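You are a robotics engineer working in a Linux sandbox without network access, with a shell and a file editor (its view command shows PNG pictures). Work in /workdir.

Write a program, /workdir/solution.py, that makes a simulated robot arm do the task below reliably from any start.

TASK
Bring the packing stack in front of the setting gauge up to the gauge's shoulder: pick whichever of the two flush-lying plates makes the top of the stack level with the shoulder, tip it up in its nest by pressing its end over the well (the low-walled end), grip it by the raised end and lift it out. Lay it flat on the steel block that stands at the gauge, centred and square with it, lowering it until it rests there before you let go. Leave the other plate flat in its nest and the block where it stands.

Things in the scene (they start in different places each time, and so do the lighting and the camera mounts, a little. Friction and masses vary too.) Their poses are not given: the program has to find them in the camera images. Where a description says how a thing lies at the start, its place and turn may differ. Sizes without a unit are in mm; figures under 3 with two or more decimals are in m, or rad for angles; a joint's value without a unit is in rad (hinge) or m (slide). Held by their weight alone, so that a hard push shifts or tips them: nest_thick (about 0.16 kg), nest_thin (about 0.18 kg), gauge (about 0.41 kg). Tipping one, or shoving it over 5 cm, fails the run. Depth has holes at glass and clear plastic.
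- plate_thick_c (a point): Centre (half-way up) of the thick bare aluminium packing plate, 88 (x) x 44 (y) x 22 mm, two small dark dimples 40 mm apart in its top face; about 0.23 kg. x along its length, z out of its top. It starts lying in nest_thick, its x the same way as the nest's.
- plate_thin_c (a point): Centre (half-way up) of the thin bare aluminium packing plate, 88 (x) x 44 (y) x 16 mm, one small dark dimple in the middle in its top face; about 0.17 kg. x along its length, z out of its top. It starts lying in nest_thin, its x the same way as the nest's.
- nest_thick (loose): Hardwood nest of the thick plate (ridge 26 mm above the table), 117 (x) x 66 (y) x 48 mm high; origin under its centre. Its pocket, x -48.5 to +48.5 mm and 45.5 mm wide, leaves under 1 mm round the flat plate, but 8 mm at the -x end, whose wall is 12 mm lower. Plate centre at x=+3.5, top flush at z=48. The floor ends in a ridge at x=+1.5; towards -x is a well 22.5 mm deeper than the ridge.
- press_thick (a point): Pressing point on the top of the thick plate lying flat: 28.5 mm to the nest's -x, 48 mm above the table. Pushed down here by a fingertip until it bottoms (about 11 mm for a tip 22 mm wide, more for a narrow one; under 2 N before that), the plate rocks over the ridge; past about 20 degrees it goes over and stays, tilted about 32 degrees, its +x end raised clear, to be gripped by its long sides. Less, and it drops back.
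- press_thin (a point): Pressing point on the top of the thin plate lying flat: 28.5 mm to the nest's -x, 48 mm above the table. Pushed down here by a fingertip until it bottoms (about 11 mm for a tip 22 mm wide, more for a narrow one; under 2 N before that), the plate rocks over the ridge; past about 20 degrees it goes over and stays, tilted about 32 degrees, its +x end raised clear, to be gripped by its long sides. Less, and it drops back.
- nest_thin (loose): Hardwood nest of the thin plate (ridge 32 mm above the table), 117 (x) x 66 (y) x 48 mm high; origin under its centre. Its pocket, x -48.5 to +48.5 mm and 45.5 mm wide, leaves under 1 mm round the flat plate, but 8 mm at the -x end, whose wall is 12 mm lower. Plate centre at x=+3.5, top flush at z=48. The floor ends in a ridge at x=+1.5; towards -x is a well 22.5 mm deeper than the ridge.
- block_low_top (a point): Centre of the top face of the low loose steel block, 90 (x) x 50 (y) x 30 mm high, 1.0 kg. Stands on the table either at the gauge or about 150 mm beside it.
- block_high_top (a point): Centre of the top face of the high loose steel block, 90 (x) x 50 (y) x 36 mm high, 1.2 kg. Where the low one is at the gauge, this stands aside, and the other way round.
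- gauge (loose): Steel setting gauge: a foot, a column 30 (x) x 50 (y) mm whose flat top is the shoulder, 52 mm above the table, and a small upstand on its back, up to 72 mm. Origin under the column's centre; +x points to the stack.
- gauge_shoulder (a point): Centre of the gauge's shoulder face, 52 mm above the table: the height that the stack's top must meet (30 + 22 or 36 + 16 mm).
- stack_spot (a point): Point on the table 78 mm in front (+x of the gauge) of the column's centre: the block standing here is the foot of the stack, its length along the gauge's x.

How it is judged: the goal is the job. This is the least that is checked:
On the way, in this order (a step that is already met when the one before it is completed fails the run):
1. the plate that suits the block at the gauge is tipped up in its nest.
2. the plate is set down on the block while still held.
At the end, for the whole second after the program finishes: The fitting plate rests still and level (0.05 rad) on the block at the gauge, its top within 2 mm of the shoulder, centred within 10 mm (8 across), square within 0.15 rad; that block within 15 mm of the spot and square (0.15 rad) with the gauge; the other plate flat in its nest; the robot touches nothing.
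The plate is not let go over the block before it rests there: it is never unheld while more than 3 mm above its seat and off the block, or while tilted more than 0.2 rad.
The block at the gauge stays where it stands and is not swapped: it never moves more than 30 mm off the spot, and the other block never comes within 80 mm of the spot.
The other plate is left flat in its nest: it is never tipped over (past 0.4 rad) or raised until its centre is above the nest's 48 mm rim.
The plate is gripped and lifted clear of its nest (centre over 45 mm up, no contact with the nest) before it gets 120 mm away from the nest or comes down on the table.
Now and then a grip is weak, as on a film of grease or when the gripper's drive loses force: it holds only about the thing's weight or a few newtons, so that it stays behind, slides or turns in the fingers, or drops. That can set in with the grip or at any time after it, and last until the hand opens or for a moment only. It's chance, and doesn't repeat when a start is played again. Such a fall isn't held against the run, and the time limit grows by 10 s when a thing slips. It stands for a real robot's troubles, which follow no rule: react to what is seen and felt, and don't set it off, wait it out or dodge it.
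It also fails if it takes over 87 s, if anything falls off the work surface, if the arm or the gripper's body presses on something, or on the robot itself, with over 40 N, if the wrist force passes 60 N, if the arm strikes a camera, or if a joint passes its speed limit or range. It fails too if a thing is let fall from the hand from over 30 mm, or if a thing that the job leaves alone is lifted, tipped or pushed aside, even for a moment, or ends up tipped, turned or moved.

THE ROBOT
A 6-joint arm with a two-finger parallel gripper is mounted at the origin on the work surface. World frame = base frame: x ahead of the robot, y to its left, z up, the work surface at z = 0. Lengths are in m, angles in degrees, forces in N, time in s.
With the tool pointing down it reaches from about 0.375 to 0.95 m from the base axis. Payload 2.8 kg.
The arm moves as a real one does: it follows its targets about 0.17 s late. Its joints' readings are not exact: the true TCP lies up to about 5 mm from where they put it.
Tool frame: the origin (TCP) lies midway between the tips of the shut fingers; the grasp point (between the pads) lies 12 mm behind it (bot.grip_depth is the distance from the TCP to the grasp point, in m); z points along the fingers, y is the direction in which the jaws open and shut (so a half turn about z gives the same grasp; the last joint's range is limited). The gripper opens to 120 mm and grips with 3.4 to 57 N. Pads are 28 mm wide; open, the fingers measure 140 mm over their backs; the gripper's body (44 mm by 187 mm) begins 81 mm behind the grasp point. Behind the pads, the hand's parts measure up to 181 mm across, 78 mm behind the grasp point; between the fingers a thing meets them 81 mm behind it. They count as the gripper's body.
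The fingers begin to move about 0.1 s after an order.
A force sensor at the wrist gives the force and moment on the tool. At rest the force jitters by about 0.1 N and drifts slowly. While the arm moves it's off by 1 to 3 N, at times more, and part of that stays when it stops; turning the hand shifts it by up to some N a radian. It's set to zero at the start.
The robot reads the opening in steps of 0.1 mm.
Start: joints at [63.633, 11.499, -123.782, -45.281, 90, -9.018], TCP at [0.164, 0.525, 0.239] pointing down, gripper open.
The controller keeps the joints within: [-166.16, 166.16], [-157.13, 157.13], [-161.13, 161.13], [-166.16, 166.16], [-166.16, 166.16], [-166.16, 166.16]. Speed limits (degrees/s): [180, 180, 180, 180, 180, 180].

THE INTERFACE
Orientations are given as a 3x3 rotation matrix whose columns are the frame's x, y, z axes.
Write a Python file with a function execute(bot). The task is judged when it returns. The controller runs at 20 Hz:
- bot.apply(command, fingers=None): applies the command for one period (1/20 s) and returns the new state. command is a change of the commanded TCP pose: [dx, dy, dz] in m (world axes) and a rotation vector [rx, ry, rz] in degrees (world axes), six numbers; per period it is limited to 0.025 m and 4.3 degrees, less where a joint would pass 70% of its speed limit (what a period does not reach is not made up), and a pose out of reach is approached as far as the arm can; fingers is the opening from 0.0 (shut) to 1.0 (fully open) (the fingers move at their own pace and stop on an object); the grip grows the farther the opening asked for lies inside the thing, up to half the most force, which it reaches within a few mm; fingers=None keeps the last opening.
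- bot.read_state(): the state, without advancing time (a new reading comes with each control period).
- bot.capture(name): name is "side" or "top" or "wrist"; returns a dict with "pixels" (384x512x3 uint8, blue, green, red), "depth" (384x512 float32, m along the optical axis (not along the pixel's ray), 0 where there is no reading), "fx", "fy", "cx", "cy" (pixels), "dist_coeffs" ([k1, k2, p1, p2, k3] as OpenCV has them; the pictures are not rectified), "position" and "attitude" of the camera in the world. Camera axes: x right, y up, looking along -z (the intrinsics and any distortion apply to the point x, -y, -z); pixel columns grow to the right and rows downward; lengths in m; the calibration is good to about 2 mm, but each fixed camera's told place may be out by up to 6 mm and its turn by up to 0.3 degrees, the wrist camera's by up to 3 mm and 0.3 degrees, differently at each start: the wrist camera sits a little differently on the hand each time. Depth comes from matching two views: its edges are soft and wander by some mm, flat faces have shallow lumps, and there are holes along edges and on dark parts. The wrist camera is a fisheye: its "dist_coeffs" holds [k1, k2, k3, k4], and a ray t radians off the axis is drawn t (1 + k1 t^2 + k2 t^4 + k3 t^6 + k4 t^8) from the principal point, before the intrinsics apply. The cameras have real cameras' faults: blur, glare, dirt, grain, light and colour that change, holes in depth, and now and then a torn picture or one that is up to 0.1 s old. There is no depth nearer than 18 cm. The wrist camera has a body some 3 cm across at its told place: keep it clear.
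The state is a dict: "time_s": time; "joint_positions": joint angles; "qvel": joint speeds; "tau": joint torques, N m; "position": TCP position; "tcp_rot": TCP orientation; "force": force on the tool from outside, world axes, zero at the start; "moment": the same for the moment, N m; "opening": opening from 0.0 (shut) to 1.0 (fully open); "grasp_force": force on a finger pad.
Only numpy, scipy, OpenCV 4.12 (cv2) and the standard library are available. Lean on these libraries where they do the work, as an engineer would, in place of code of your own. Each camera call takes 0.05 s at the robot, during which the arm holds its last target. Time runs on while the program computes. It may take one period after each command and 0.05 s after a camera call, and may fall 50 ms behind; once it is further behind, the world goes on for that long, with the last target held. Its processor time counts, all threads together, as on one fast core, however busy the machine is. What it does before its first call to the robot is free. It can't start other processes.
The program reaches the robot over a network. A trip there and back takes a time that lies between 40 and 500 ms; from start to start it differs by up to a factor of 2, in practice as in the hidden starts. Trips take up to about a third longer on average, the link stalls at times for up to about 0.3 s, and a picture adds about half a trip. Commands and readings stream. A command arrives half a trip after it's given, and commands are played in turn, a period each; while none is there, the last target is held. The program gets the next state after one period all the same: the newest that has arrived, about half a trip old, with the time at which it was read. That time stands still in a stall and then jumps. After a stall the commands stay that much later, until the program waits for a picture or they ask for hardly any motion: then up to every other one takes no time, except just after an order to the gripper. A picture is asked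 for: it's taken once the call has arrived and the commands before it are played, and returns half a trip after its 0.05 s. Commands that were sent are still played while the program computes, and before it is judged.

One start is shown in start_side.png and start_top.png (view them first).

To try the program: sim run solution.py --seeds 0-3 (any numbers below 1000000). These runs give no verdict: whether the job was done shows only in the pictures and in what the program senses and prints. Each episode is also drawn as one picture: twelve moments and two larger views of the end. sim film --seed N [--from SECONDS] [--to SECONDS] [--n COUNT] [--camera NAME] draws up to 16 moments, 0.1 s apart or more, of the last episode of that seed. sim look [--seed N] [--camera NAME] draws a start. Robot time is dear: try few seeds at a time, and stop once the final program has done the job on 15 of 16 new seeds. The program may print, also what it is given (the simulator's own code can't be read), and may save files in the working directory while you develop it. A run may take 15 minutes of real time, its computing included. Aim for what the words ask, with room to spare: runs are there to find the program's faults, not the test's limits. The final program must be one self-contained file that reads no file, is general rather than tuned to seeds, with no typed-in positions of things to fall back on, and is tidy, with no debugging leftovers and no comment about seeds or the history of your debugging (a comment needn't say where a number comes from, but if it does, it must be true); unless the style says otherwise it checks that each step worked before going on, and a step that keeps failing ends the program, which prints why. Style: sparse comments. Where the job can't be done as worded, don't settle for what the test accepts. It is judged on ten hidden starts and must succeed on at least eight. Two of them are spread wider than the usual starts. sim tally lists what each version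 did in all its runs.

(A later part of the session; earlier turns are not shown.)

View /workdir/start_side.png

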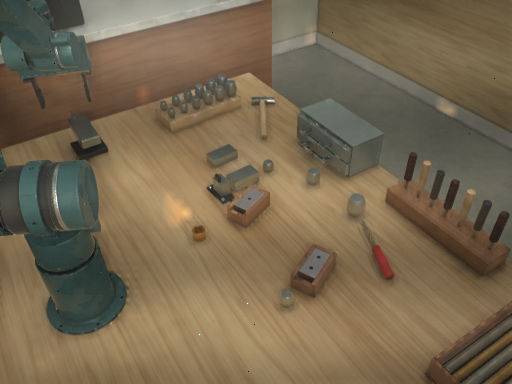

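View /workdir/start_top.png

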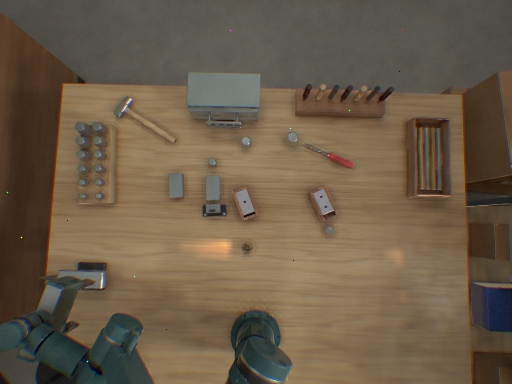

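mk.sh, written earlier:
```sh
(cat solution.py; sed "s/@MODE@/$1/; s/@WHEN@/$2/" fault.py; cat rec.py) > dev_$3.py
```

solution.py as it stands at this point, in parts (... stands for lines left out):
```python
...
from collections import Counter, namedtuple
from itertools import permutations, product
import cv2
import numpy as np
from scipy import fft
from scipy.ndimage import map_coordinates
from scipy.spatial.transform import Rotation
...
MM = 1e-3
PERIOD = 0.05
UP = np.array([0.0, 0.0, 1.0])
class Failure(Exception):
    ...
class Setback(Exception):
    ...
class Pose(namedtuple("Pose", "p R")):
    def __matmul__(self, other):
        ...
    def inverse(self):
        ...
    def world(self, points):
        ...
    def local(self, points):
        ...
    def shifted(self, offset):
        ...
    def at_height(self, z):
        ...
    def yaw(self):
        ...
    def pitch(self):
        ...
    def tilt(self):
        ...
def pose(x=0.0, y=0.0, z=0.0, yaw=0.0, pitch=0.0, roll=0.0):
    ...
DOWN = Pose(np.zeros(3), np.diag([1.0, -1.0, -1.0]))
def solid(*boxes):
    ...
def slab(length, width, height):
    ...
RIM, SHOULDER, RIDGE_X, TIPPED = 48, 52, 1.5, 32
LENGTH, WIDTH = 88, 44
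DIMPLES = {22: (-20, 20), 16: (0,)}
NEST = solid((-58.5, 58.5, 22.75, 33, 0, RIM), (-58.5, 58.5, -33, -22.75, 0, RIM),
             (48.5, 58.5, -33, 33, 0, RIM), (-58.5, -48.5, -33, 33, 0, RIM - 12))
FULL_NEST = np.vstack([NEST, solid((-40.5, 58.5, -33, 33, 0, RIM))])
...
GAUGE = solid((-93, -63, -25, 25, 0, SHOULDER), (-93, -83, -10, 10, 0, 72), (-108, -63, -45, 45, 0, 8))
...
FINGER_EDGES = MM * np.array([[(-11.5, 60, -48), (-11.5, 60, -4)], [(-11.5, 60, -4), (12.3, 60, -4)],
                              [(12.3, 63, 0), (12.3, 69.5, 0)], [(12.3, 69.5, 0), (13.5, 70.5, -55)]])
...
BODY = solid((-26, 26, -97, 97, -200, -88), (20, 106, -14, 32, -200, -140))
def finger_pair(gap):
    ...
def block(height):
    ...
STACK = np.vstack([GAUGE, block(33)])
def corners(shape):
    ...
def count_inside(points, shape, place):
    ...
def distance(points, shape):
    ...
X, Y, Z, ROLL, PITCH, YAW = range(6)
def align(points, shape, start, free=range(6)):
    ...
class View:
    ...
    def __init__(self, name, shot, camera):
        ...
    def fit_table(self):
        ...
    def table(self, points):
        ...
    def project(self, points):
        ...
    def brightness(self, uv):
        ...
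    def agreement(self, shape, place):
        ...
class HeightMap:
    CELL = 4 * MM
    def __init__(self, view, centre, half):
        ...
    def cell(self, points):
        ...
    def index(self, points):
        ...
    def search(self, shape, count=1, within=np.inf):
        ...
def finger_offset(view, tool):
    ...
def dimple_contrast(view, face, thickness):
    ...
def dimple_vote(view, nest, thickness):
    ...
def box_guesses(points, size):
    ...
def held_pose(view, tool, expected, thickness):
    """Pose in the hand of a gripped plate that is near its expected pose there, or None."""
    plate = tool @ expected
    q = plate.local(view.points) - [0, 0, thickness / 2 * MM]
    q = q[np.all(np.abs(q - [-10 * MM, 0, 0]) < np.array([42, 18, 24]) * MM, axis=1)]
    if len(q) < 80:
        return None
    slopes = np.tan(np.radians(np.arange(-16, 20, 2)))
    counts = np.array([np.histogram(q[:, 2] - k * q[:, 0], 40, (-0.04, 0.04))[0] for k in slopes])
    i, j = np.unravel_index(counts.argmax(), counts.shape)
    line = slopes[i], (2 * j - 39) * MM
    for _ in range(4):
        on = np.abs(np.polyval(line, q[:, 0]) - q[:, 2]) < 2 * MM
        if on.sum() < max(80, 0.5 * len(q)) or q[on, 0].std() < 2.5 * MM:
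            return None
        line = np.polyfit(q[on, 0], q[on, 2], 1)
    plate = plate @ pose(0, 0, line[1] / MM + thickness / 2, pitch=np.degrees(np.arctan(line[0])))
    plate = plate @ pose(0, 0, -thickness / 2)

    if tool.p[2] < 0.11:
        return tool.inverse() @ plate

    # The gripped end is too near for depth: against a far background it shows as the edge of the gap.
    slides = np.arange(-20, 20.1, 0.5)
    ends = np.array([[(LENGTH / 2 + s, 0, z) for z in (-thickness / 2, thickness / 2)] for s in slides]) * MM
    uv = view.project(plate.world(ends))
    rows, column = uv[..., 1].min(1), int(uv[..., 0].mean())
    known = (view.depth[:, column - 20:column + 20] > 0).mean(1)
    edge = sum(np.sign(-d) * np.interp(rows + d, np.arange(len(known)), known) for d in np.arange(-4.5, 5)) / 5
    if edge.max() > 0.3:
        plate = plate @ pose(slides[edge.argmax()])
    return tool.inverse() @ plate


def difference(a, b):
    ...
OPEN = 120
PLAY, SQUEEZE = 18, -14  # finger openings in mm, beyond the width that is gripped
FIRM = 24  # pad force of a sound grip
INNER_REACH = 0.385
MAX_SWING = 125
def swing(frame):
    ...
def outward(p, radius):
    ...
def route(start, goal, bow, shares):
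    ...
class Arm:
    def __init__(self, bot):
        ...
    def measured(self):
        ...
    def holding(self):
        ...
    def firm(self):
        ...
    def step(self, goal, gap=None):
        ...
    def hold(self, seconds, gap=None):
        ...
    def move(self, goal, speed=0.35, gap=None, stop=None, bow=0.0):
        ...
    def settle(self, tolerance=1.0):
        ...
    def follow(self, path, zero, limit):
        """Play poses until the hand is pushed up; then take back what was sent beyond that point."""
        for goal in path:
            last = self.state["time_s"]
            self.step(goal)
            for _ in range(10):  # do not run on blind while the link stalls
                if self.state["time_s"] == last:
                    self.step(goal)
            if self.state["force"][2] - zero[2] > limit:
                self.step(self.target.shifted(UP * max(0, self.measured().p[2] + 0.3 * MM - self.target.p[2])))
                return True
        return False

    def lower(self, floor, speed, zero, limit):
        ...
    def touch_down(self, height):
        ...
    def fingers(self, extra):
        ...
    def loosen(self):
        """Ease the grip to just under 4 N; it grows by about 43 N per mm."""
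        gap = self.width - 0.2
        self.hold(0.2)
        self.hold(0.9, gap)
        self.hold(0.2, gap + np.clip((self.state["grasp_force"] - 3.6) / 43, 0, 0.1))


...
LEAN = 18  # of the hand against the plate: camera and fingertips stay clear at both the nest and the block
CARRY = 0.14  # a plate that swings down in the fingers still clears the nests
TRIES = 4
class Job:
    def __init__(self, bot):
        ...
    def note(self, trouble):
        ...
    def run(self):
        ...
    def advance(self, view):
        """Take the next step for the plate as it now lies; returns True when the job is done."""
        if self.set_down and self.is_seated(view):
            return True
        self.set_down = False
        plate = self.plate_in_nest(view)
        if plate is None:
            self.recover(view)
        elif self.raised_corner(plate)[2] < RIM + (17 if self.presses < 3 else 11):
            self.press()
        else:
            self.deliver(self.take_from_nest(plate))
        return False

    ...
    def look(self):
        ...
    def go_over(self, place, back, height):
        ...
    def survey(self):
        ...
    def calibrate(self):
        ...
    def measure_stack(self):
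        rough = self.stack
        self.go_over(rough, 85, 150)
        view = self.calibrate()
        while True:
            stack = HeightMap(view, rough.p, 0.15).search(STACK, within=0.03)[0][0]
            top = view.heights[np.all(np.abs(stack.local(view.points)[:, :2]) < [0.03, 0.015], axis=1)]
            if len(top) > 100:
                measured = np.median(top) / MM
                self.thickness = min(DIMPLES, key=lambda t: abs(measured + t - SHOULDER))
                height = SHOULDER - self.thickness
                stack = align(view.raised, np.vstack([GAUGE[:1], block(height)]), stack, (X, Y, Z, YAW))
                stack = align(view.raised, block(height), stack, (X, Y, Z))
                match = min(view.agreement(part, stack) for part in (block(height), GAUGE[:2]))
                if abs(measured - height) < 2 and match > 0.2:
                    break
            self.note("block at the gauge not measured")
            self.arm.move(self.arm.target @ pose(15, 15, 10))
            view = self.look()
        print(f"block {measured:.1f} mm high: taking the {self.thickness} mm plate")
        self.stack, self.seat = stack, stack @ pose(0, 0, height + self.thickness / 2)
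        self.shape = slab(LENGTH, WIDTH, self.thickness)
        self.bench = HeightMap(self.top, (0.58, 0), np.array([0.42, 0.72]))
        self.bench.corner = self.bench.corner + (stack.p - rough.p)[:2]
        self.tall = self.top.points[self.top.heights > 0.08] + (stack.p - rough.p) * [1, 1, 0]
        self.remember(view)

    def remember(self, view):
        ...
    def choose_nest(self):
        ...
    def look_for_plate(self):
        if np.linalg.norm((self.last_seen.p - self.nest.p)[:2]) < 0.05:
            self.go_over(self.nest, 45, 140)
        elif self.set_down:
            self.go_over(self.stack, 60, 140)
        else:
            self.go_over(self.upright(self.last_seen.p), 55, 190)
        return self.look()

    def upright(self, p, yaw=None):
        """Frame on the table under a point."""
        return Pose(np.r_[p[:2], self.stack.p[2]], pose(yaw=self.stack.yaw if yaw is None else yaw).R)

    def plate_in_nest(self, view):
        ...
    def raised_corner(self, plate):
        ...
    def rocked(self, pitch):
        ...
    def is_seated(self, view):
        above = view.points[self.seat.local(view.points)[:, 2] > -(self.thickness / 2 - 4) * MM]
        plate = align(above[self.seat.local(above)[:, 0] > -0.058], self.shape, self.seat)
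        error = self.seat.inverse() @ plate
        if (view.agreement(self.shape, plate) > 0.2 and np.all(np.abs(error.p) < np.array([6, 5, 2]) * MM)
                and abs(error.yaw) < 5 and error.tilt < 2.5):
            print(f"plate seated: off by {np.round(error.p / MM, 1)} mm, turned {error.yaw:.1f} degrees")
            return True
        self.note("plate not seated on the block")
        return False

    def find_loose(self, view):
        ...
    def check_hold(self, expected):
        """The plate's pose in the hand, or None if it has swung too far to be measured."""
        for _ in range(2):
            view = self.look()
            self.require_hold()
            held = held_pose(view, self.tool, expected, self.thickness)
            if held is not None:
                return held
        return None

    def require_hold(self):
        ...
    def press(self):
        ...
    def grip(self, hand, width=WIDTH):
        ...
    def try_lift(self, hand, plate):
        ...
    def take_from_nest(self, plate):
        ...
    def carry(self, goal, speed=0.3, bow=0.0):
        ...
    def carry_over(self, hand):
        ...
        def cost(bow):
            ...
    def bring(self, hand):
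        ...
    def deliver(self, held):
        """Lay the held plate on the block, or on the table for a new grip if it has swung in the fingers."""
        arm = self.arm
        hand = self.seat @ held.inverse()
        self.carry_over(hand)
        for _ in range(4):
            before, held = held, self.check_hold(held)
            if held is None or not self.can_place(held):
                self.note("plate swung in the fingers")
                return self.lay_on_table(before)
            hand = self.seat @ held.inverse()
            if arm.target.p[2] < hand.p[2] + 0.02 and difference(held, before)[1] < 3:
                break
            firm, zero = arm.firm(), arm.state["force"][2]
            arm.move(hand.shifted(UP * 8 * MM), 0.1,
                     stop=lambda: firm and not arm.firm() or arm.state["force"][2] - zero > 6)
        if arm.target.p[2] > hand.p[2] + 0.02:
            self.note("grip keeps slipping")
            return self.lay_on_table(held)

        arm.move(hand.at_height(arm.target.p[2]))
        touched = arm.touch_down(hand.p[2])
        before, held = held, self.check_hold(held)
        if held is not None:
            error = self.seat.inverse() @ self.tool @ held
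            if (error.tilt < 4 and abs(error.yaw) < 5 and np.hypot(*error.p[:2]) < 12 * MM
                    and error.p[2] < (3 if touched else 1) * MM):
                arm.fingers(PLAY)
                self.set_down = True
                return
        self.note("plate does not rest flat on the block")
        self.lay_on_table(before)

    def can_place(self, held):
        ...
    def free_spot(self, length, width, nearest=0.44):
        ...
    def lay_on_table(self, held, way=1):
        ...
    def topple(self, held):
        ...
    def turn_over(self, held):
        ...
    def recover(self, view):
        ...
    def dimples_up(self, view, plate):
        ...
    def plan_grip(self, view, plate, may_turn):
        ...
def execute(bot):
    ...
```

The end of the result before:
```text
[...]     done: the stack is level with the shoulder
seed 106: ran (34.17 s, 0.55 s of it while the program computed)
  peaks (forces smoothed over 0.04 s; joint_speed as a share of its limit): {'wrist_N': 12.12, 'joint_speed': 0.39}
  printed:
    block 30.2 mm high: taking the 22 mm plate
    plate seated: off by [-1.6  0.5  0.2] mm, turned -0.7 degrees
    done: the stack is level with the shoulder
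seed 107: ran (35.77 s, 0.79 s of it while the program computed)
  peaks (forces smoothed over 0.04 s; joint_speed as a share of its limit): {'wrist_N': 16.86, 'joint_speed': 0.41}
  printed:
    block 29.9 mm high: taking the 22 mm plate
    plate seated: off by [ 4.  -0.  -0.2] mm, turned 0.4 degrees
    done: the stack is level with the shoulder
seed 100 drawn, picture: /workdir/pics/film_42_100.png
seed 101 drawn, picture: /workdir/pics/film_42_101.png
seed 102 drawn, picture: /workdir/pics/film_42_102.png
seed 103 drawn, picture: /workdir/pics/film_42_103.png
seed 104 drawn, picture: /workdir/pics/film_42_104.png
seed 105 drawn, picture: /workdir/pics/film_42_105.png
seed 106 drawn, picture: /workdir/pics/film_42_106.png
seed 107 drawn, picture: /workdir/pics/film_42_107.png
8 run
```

```bash
cd /workdir; python3 - <<'E'
import pickle,numpy as np
for f in ('d/r_218491604.pk','d/r_218491927.pk'):
    caps,_=pickle.load(open(f,'rb'));d=caps[4+1][1]['depth'];print(caps[5][2]['position'],np.round(np.median(d[200:218,225:260],axis=1),3))
exec(open('ed.py').read())
rep("    # The gripped end is too near for depth: against a far background it shows as the edge of the gap.\n","    # The gripped end is mostly too near for depth: it shows as the place where the far background ends.\n")
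rep("    known = (view.depth[:, column - 20:column + 20] > 0).mean(1)","    far = (view.depth[:, column - 20:column + 20] > 0.21).mean(1)")
rep("np.arange(len(known)), known)","np.arange(len(far)), far)")
rep('"""Ease the grip to just under 4 N; it grows by about 43 N per mm."""','"""Ease the grip to about 4 N; it grows by some 43 N per mm."""')
save()
E
```

View /workdir/pics/film_42_107.png

```text
[0.66411635 0.19380842 0.1399271 ] [0.302 0.302 0.298 0.    0.    0.187 0.183 0.182 0.181 0.181 0.    0.
 0.    0.    0.    0.    0.    0.   ]
[0.56018121 0.22505847 0.14002131] [0.296 0.    0.    0.184 0.181 0.18  0.    0.    0.    0.    0.    0.
 0.    0.    0.    0.    0.    0.   ]
```

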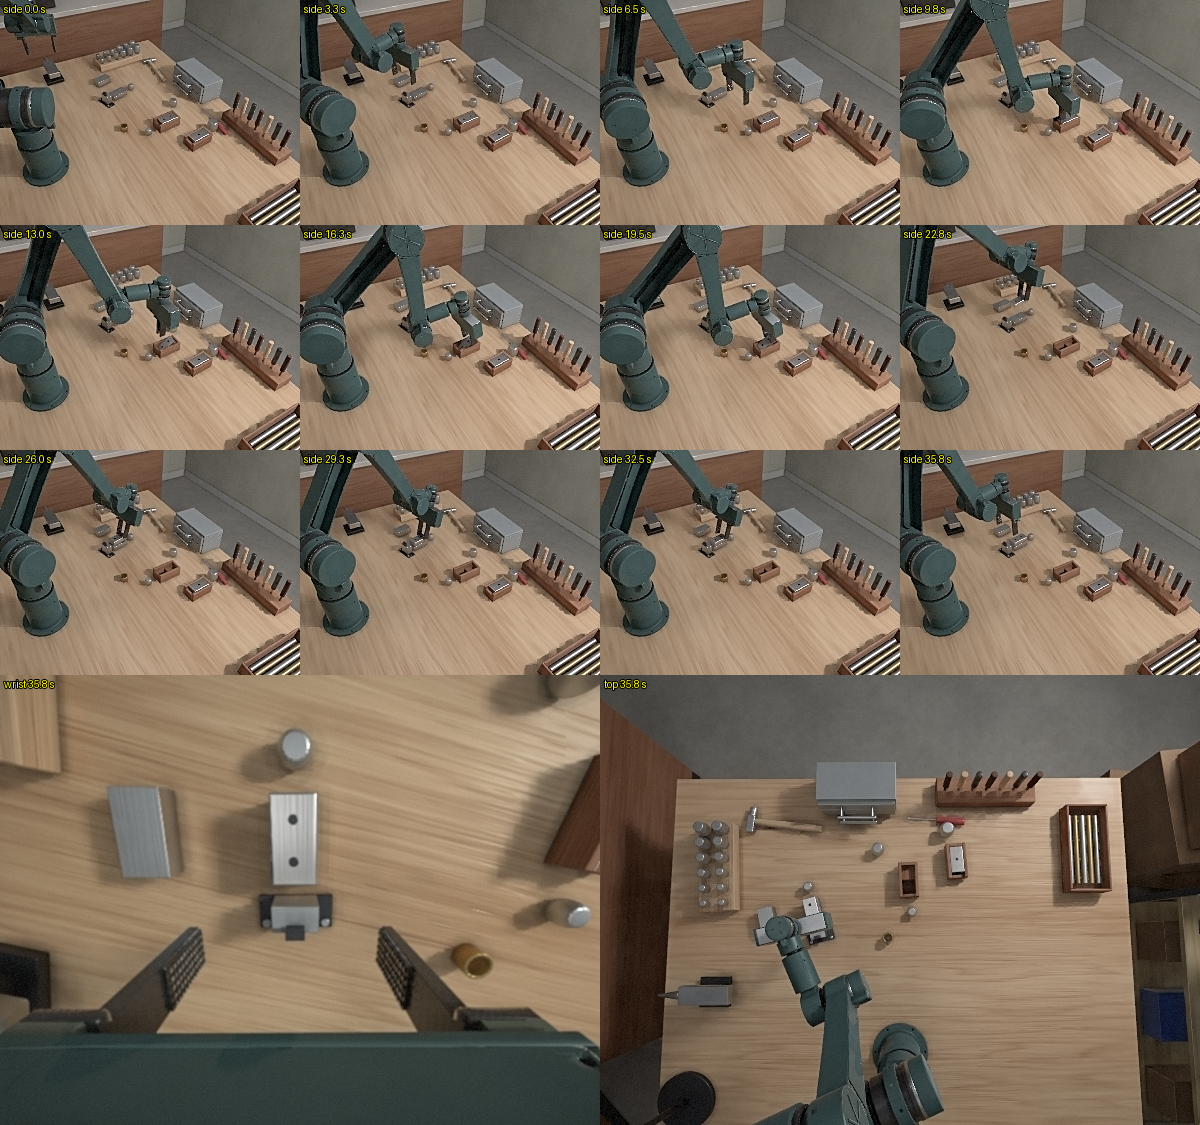

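```bash
cd /workdir; python3 - <<'E'
exec(open('ed.py').read())
rep('''            if held is not None:
                return held
        return None
''','''            if held is not None:
                return held
        # Glare can blank the plate's depth; a plate that had swung away would be seen through instead.
        return expected if self.arm.firm() and view.agreement(self.shape, self.tool @ expected) > -0.03 else None
''')
rep('''        if self.set_down and self.is_seated(view):
            return True
        self.set_down = False
''','''        if self.set_down:
            if self.is_seated(view):
                return True
            self.go_over(self.stack @ pose(0, -60), 60, 160)
            view = self.look()
            if self.is_seated(view):
                return True
            self.note("plate not seated on the block")
            self.set_down = False
''')
rep('''        self.note("plate not seated on the block")
        return False
''','''        return False
''')
rep('''            self.go_over(self.nest, 45, 140)''','''            self.go_over(self.nest @ pose(0, (0, 50, -50, 0)[self.troubles["plate not found"]]), 45, 140)''')
rep("self.arm.target @ pose(15, 15, 10)","self.arm.target @ pose(10, 35, -10)")
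save()
E
awk 'length>120{print FILENAME":"FNR}' solution.py; sim run solution.py --seeds 200-207 | grep -v drawn
```

```text
seed 200: ran (35.26 s, 0.51 s of it while the program computed)
  peaks (forces smoothed over 0.04 s; joint_speed as a share of its limit): {'wrist_N': 10.83, 'joint_speed': 0.42}
  printed:
    block 36.1 mm high: taking the 16 mm plate
    plate seated: off by [-1.4  0.7  0.3] mm, turned 1.2 degrees
    done: the stack is level with the shoulder
seed 201: ran (34.18 s, 0.58 s of it while the program computed)
  peaks (forces smoothed over 0.04 s; joint_speed as a share of its limit): {'wrist_N': 16.96, 'joint_speed': 0.51}
  printed:
    block 36.0 mm high: taking the 16 mm plate
    plate seated: off by [-1.4  0.   0.3] mm, turned -0.4 degrees
    done: the stack is level with the shoulder
seed 202: ran (38.28 s, 0.57 s of it while the program computed)
  peaks (forces smoothed over 0.04 s; joint_speed as a share of its limit): {'wrist_N': 9.84, 'joint_speed': 0.59}
  printed:
    block 35.9 mm high: taking the 16 mm plate
    plate seated: off by [-1.   0.2  0.2] mm, turned -0.7 degrees
    done: the stack is level with the shoulder
seed 203: ran (32.46 s, 0.59 s of it while the program computed)
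  peaks (forces smoothed over 0.04 s; joint_speed as a share of its limit): {'wrist_N': 8.47, 'joint_speed': 0.4}
  printed:
    block 36.0 mm high: taking the 16 mm plate
    plate seated: off by [-1.5  0.2  0.2] mm, turned 2.1 degrees
    done: the stack is level with the shoulder
seed 204: ran (37.14 s, 0.47 s of it while the program computed)
  peaks (forces smoothed over 0.04 s; joint_speed as a share of its limit): {'wrist_N': 13.08, 'joint_speed': 0.36}
  printed:
    block 36.0 mm high: taking the 16 mm plate
    plate seated: off by [-1.  -0.1  0.3] mm, turned -0.5 degrees
    done: the stack is level with the shoulder
seed 205: ran (30.79 s, 0.51 s of it while the program computed)
  peaks (forces smoothed over 0.04 s; joint_speed as a share of its limit): {'wrist_N': 14.97, 'joint_speed': 0.42}
  printed:
    block 29.9 mm high: taking the 22 mm plate
    plate seated: off by [-2.2  0.6 -0.1] mm, turned -0.3 degrees
    done: the stack is level with the shoulder
seed 206: ran (56.27 s, 0.65 s of it while the program computed)
  peaks (forces smoothed over 0.04 s; joint_speed as a share of its limit): {'wrist_N': 24.01, 'joint_speed': 0.4}
  printed:
    block 30.0 mm high: taking the 22 mm plate
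    25.3 s: plate swung in the fingers
    plate found at [576.  64.  10.] mm, its dimpled face 0 degrees from up
    plate seated: off by [-0.7  0.3 -0. ] mm, turned -0.5 degrees
    done: the stack is level with the shoulder
seed 207: ran (33.38 s, 0.7 s of it while the program computed)
  peaks (forces smoothed over 0.04 s; joint_speed as a share of its limit): {'wrist_N': 11.06, 'joint_speed': 0.4}
  printed:
    block 35.9 mm high: taking the 16 mm plate
    plate seated: off by [-1.5  0.2  0.3] mm, turned -1.1 degrees
    done: the stack is level with the shoulder
8 run
```

```bash
cd /workdir; sim run solution.py --seeds 208-215 | grep -v drawn; python3 - <<'E'
import cv2,glob,numpy as np
ims=[]
for s in range(200,216):
    im=cv2.imread(sorted(glob.glob(f'pics/film_*_{s}.png'))[-1])[675:]
    ims.append(np.hstack([im[40:290,170:430],im[70:320,700:1080]]))
ims+=[ims[0]*0]*2
cv2.imwrite('m.png',np.vstack([np.hstack(ims[i:i+3]) for i in range(0,18,3)]))
E
sim tally | tail -8; sim film --seed 206 --from 19 --to 37 --n 16 --camera side
```

View /workdir/m.png

```text
seed 208: ran (38.93 s, 0.55 s of it while the program computed)
  peaks (forces smoothed over 0.04 s; joint_speed as a share of its limit): {'wrist_N': 15.9, 'joint_speed': 0.39}
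  printed:
    block 30.0 mm high: taking the 22 mm plate
    plate seated: off by [-1.2 -0.2  0. ] mm, turned 0.6 degrees
    done: the stack is level with the shoulder
seed 209: ran (31.4 s, 0.51 s of it while the program computed)
  peaks (forces smoothed over 0.04 s; joint_speed as a share of its limit): {'wrist_N': 10.3, 'joint_speed': 0.41}
  printed:
    block 36.0 mm high: taking the 16 mm plate
    plate seated: off by [-0.7  0.5  0.2] mm, turned -0.2 degrees
    done: the stack is level with the shoulder
seed 210: ran (33.22 s, 0.57 s of it while the program computed)
  peaks (forces smoothed over 0.04 s; joint_speed as a share of its limit): {'wrist_N': 15.77, 'joint_speed': 0.64}
  printed:
    block 30.1 mm high: taking the 22 mm plate
    plate seated: off by [-1.2  1.   0.1] mm, turned -0.1 degrees
    done: the stack is level with the shoulder
seed 211: ran (31.12 s, 0.58 s of it while the program computed)
  peaks (forces smoothed over 0.04 s; joint_speed as a share of its limit): {'wrist_N': 11.35, 'joint_speed': 0.53}
  printed:
    block 35.9 mm high: taking the 16 mm plate
    plate seated: off by [-1.9  0.1  0.1] mm, turned -0.4 degrees
    done: the stack is level with the shoulder
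seed 212: ran (34.06 s, 0.53 s of it while the program computed)
  peaks (forces smoothed over 0.04 s; joint_speed as a share of its limit): {'wrist_N': 11.22, 'joint_speed': 0.45}
  printed:
    block 35.9 mm high: taking the 16 mm plate
    plate seated: off by [-1.9  0.3  0.3] mm, turned -0.7 degrees
    done: the stack is level with the shoulder
seed 213: ran (38.92 s, 0.42 s of it while the program computed)
  peaks (forces smoothed over 0.04 s; joint_speed as a share of its limit): {'wrist_N': 16.84, 'joint_speed': 0.41}
  printed:
    block 30.1 mm high: taking the 22 mm plate
    plate seated: off by [-1.3  0.4  0.1] mm, turned -0.1 degrees
    done: the stack is level with the shoulder
seed 214: ran (33.72 s, 0.48 s of it while the program computed)
  peaks (forces smoothed over 0.04 s; joint_speed as a share of its limit): {'wrist_N': 11.01, 'joint_speed': 0.42}
  printed:
    block 30.1 mm high: taking the 22 mm plate
    plate seated: off by [-1.3  0.5  0.2] mm, turned 0.0 degrees
    done: the stack is level with the shoulder
seed 215: ran (33.41 s, 0.81 s of it while the program computed)
  peaks (forces smoothed over 0.04 s; joint_speed as a share of its limit): {'wrist_N': 13.39, 'joint_speed': 0.42}
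  printed:
    block 30.1 mm high: taking the 22 mm plate
    plate seated: off by [-1.8  0.5  0.1] mm, turned 0.4 degrees
    done: the stack is level with the shoulder
8 run
version 8, dev_b.py: 1 runs, on seeds 10; peak wrist force 12 N, highest fall 26 mm, largest shift of a thing to be left alone 0 mm
version 9, dev_c.py: 1 runs, on seeds 11; peak wrist force 6 N, highest fall 0 mm, largest shift of a thing to be left alone 0 mm
version 10, dev_d.py: 1 runs, on seeds 12; peak wrist force 13 N, highest fall 11 mm, largest shift of a thing to be left alone 0 mm
version 11, dev_b.py: 1 runs, on seeds 10; peak wrist force 16 N, highest fall 31 mm, largest shift of a thing to be left alone 0 mm
version 12, dev_a.py: 2 runs, on seeds 13-14; peak wrist force 12 N, highest fall 58 mm, largest shift of a thing to be left alone 0 mm
version 13, dev_a.py: 3 runs, on seeds 14-16; peak wrist force 10 N, highest fall 77 mm, largest shift of a thing to be left alone 0 mm
version 14, solution.py: 8 runs, on seeds 100-107; peak wrist force 17 N, highest fall 0 mm, largest shift of a thing to be left alone 0 mm
version 15, solution.py as it stands: 16 runs, on seeds 200-215; peak wrist force 24 N, highest fall 0 mm, largest shift of a thing to be left alone 0 mm
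picture: /workdir/pics/part_4_206.png
```

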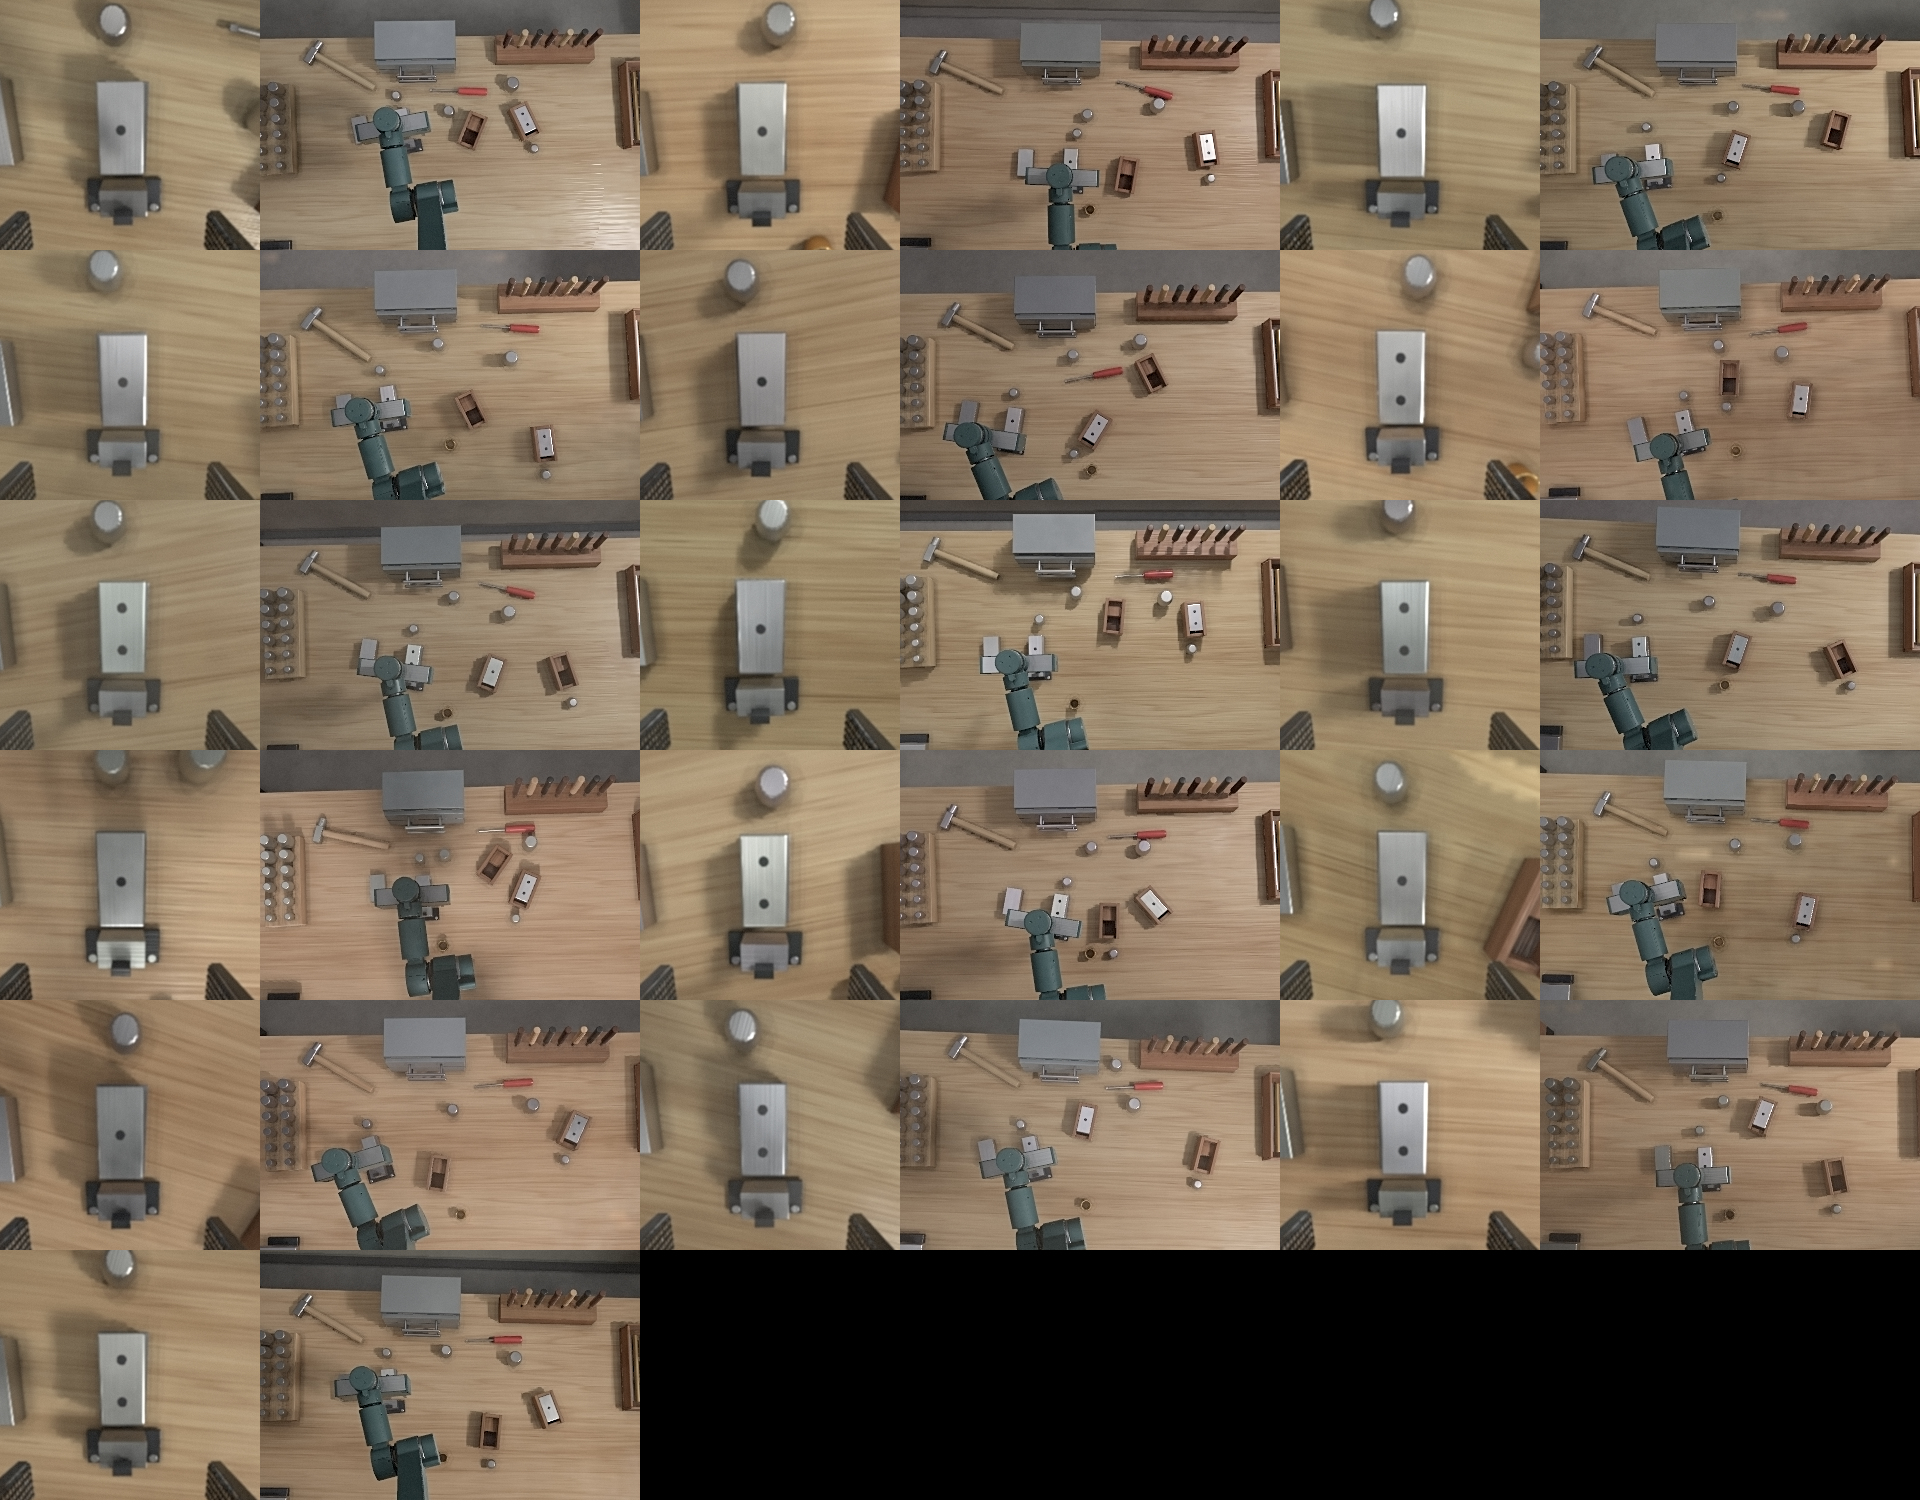

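```bash
cd /workdir; sim tally; rm -rf d dev*.py probe*.py exp.py fault.py rec.py geo.py show.py t.py v.py ed.py mk.sh m.png m2.png __pycache__; ls; grep -n "open(\|pickle\|seed" solution.py; wc -l solution.py
```

```text
versions 1-3: 15 runs
version 4, dev.py: 6 runs, on seeds 2-7; peak wrist force 27 N, highest fall 2 mm, largest shift of a thing to be left alone 0 mm
version 5, dev_weak.py: 1 runs, on seeds 7; peak wrist force 14 N, highest fall 0 mm, largest shift of a thing to be left alone 0 mm
version 6, dev_drop.py: 2 runs, on seeds 8-9; peak wrist force 15 N, highest fall 58 mm, largest shift of a thing to be left alone 50 mm
version 7, dev_a.py: 1 runs, on seeds 8; peak wrist force 14 N, highest fall 29 mm, largest shift of a thing to be left alone 0 mm
version 8, dev_b.py: 1 runs, on seeds 10; peak wrist force 12 N, highest fall 26 mm, largest shift of a thing to be left alone 0 mm
version 9, dev_c.py: 1 runs, on seeds 11; peak wrist force 6 N, highest fall 0 mm, largest shift of a thing to be left alone 0 mm
version 10, dev_d.py: 1 runs, on seeds 12; peak wrist force 13 N, highest fall 11 mm, largest shift of a thing to be left alone 0 mm
version 11, dev_b.py: 1 runs, on seeds 10; peak wrist force 16 N, highest fall 31 mm, largest shift of a thing to be left alone 0 mm
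version 12, dev_a.py: 2 runs, on seeds 13-14; peak wrist force 12 N, highest fall 58 mm, largest shift of a thing to be left alone 0 mm
version 13, dev_a.py: 3 runs, on seeds 14-16; peak wrist force 10 N, highest fall 77 mm, largest shift of a thing to be left alone 0 mm
version 14, solution.py: 8 runs, on seeds 100-107; peak wrist force 17 N, highest fall 0 mm, largest shift of a thing to be left alone 0 mm
version 15, solution.py as it stands: 16 runs, on seeds 200-215; peak wrist force 24 N, highest fall 0 mm, largest shift of a thing to be left alone 0 mm
pics
solution.py
start_side.png
start_top.png
976 solution.py
```

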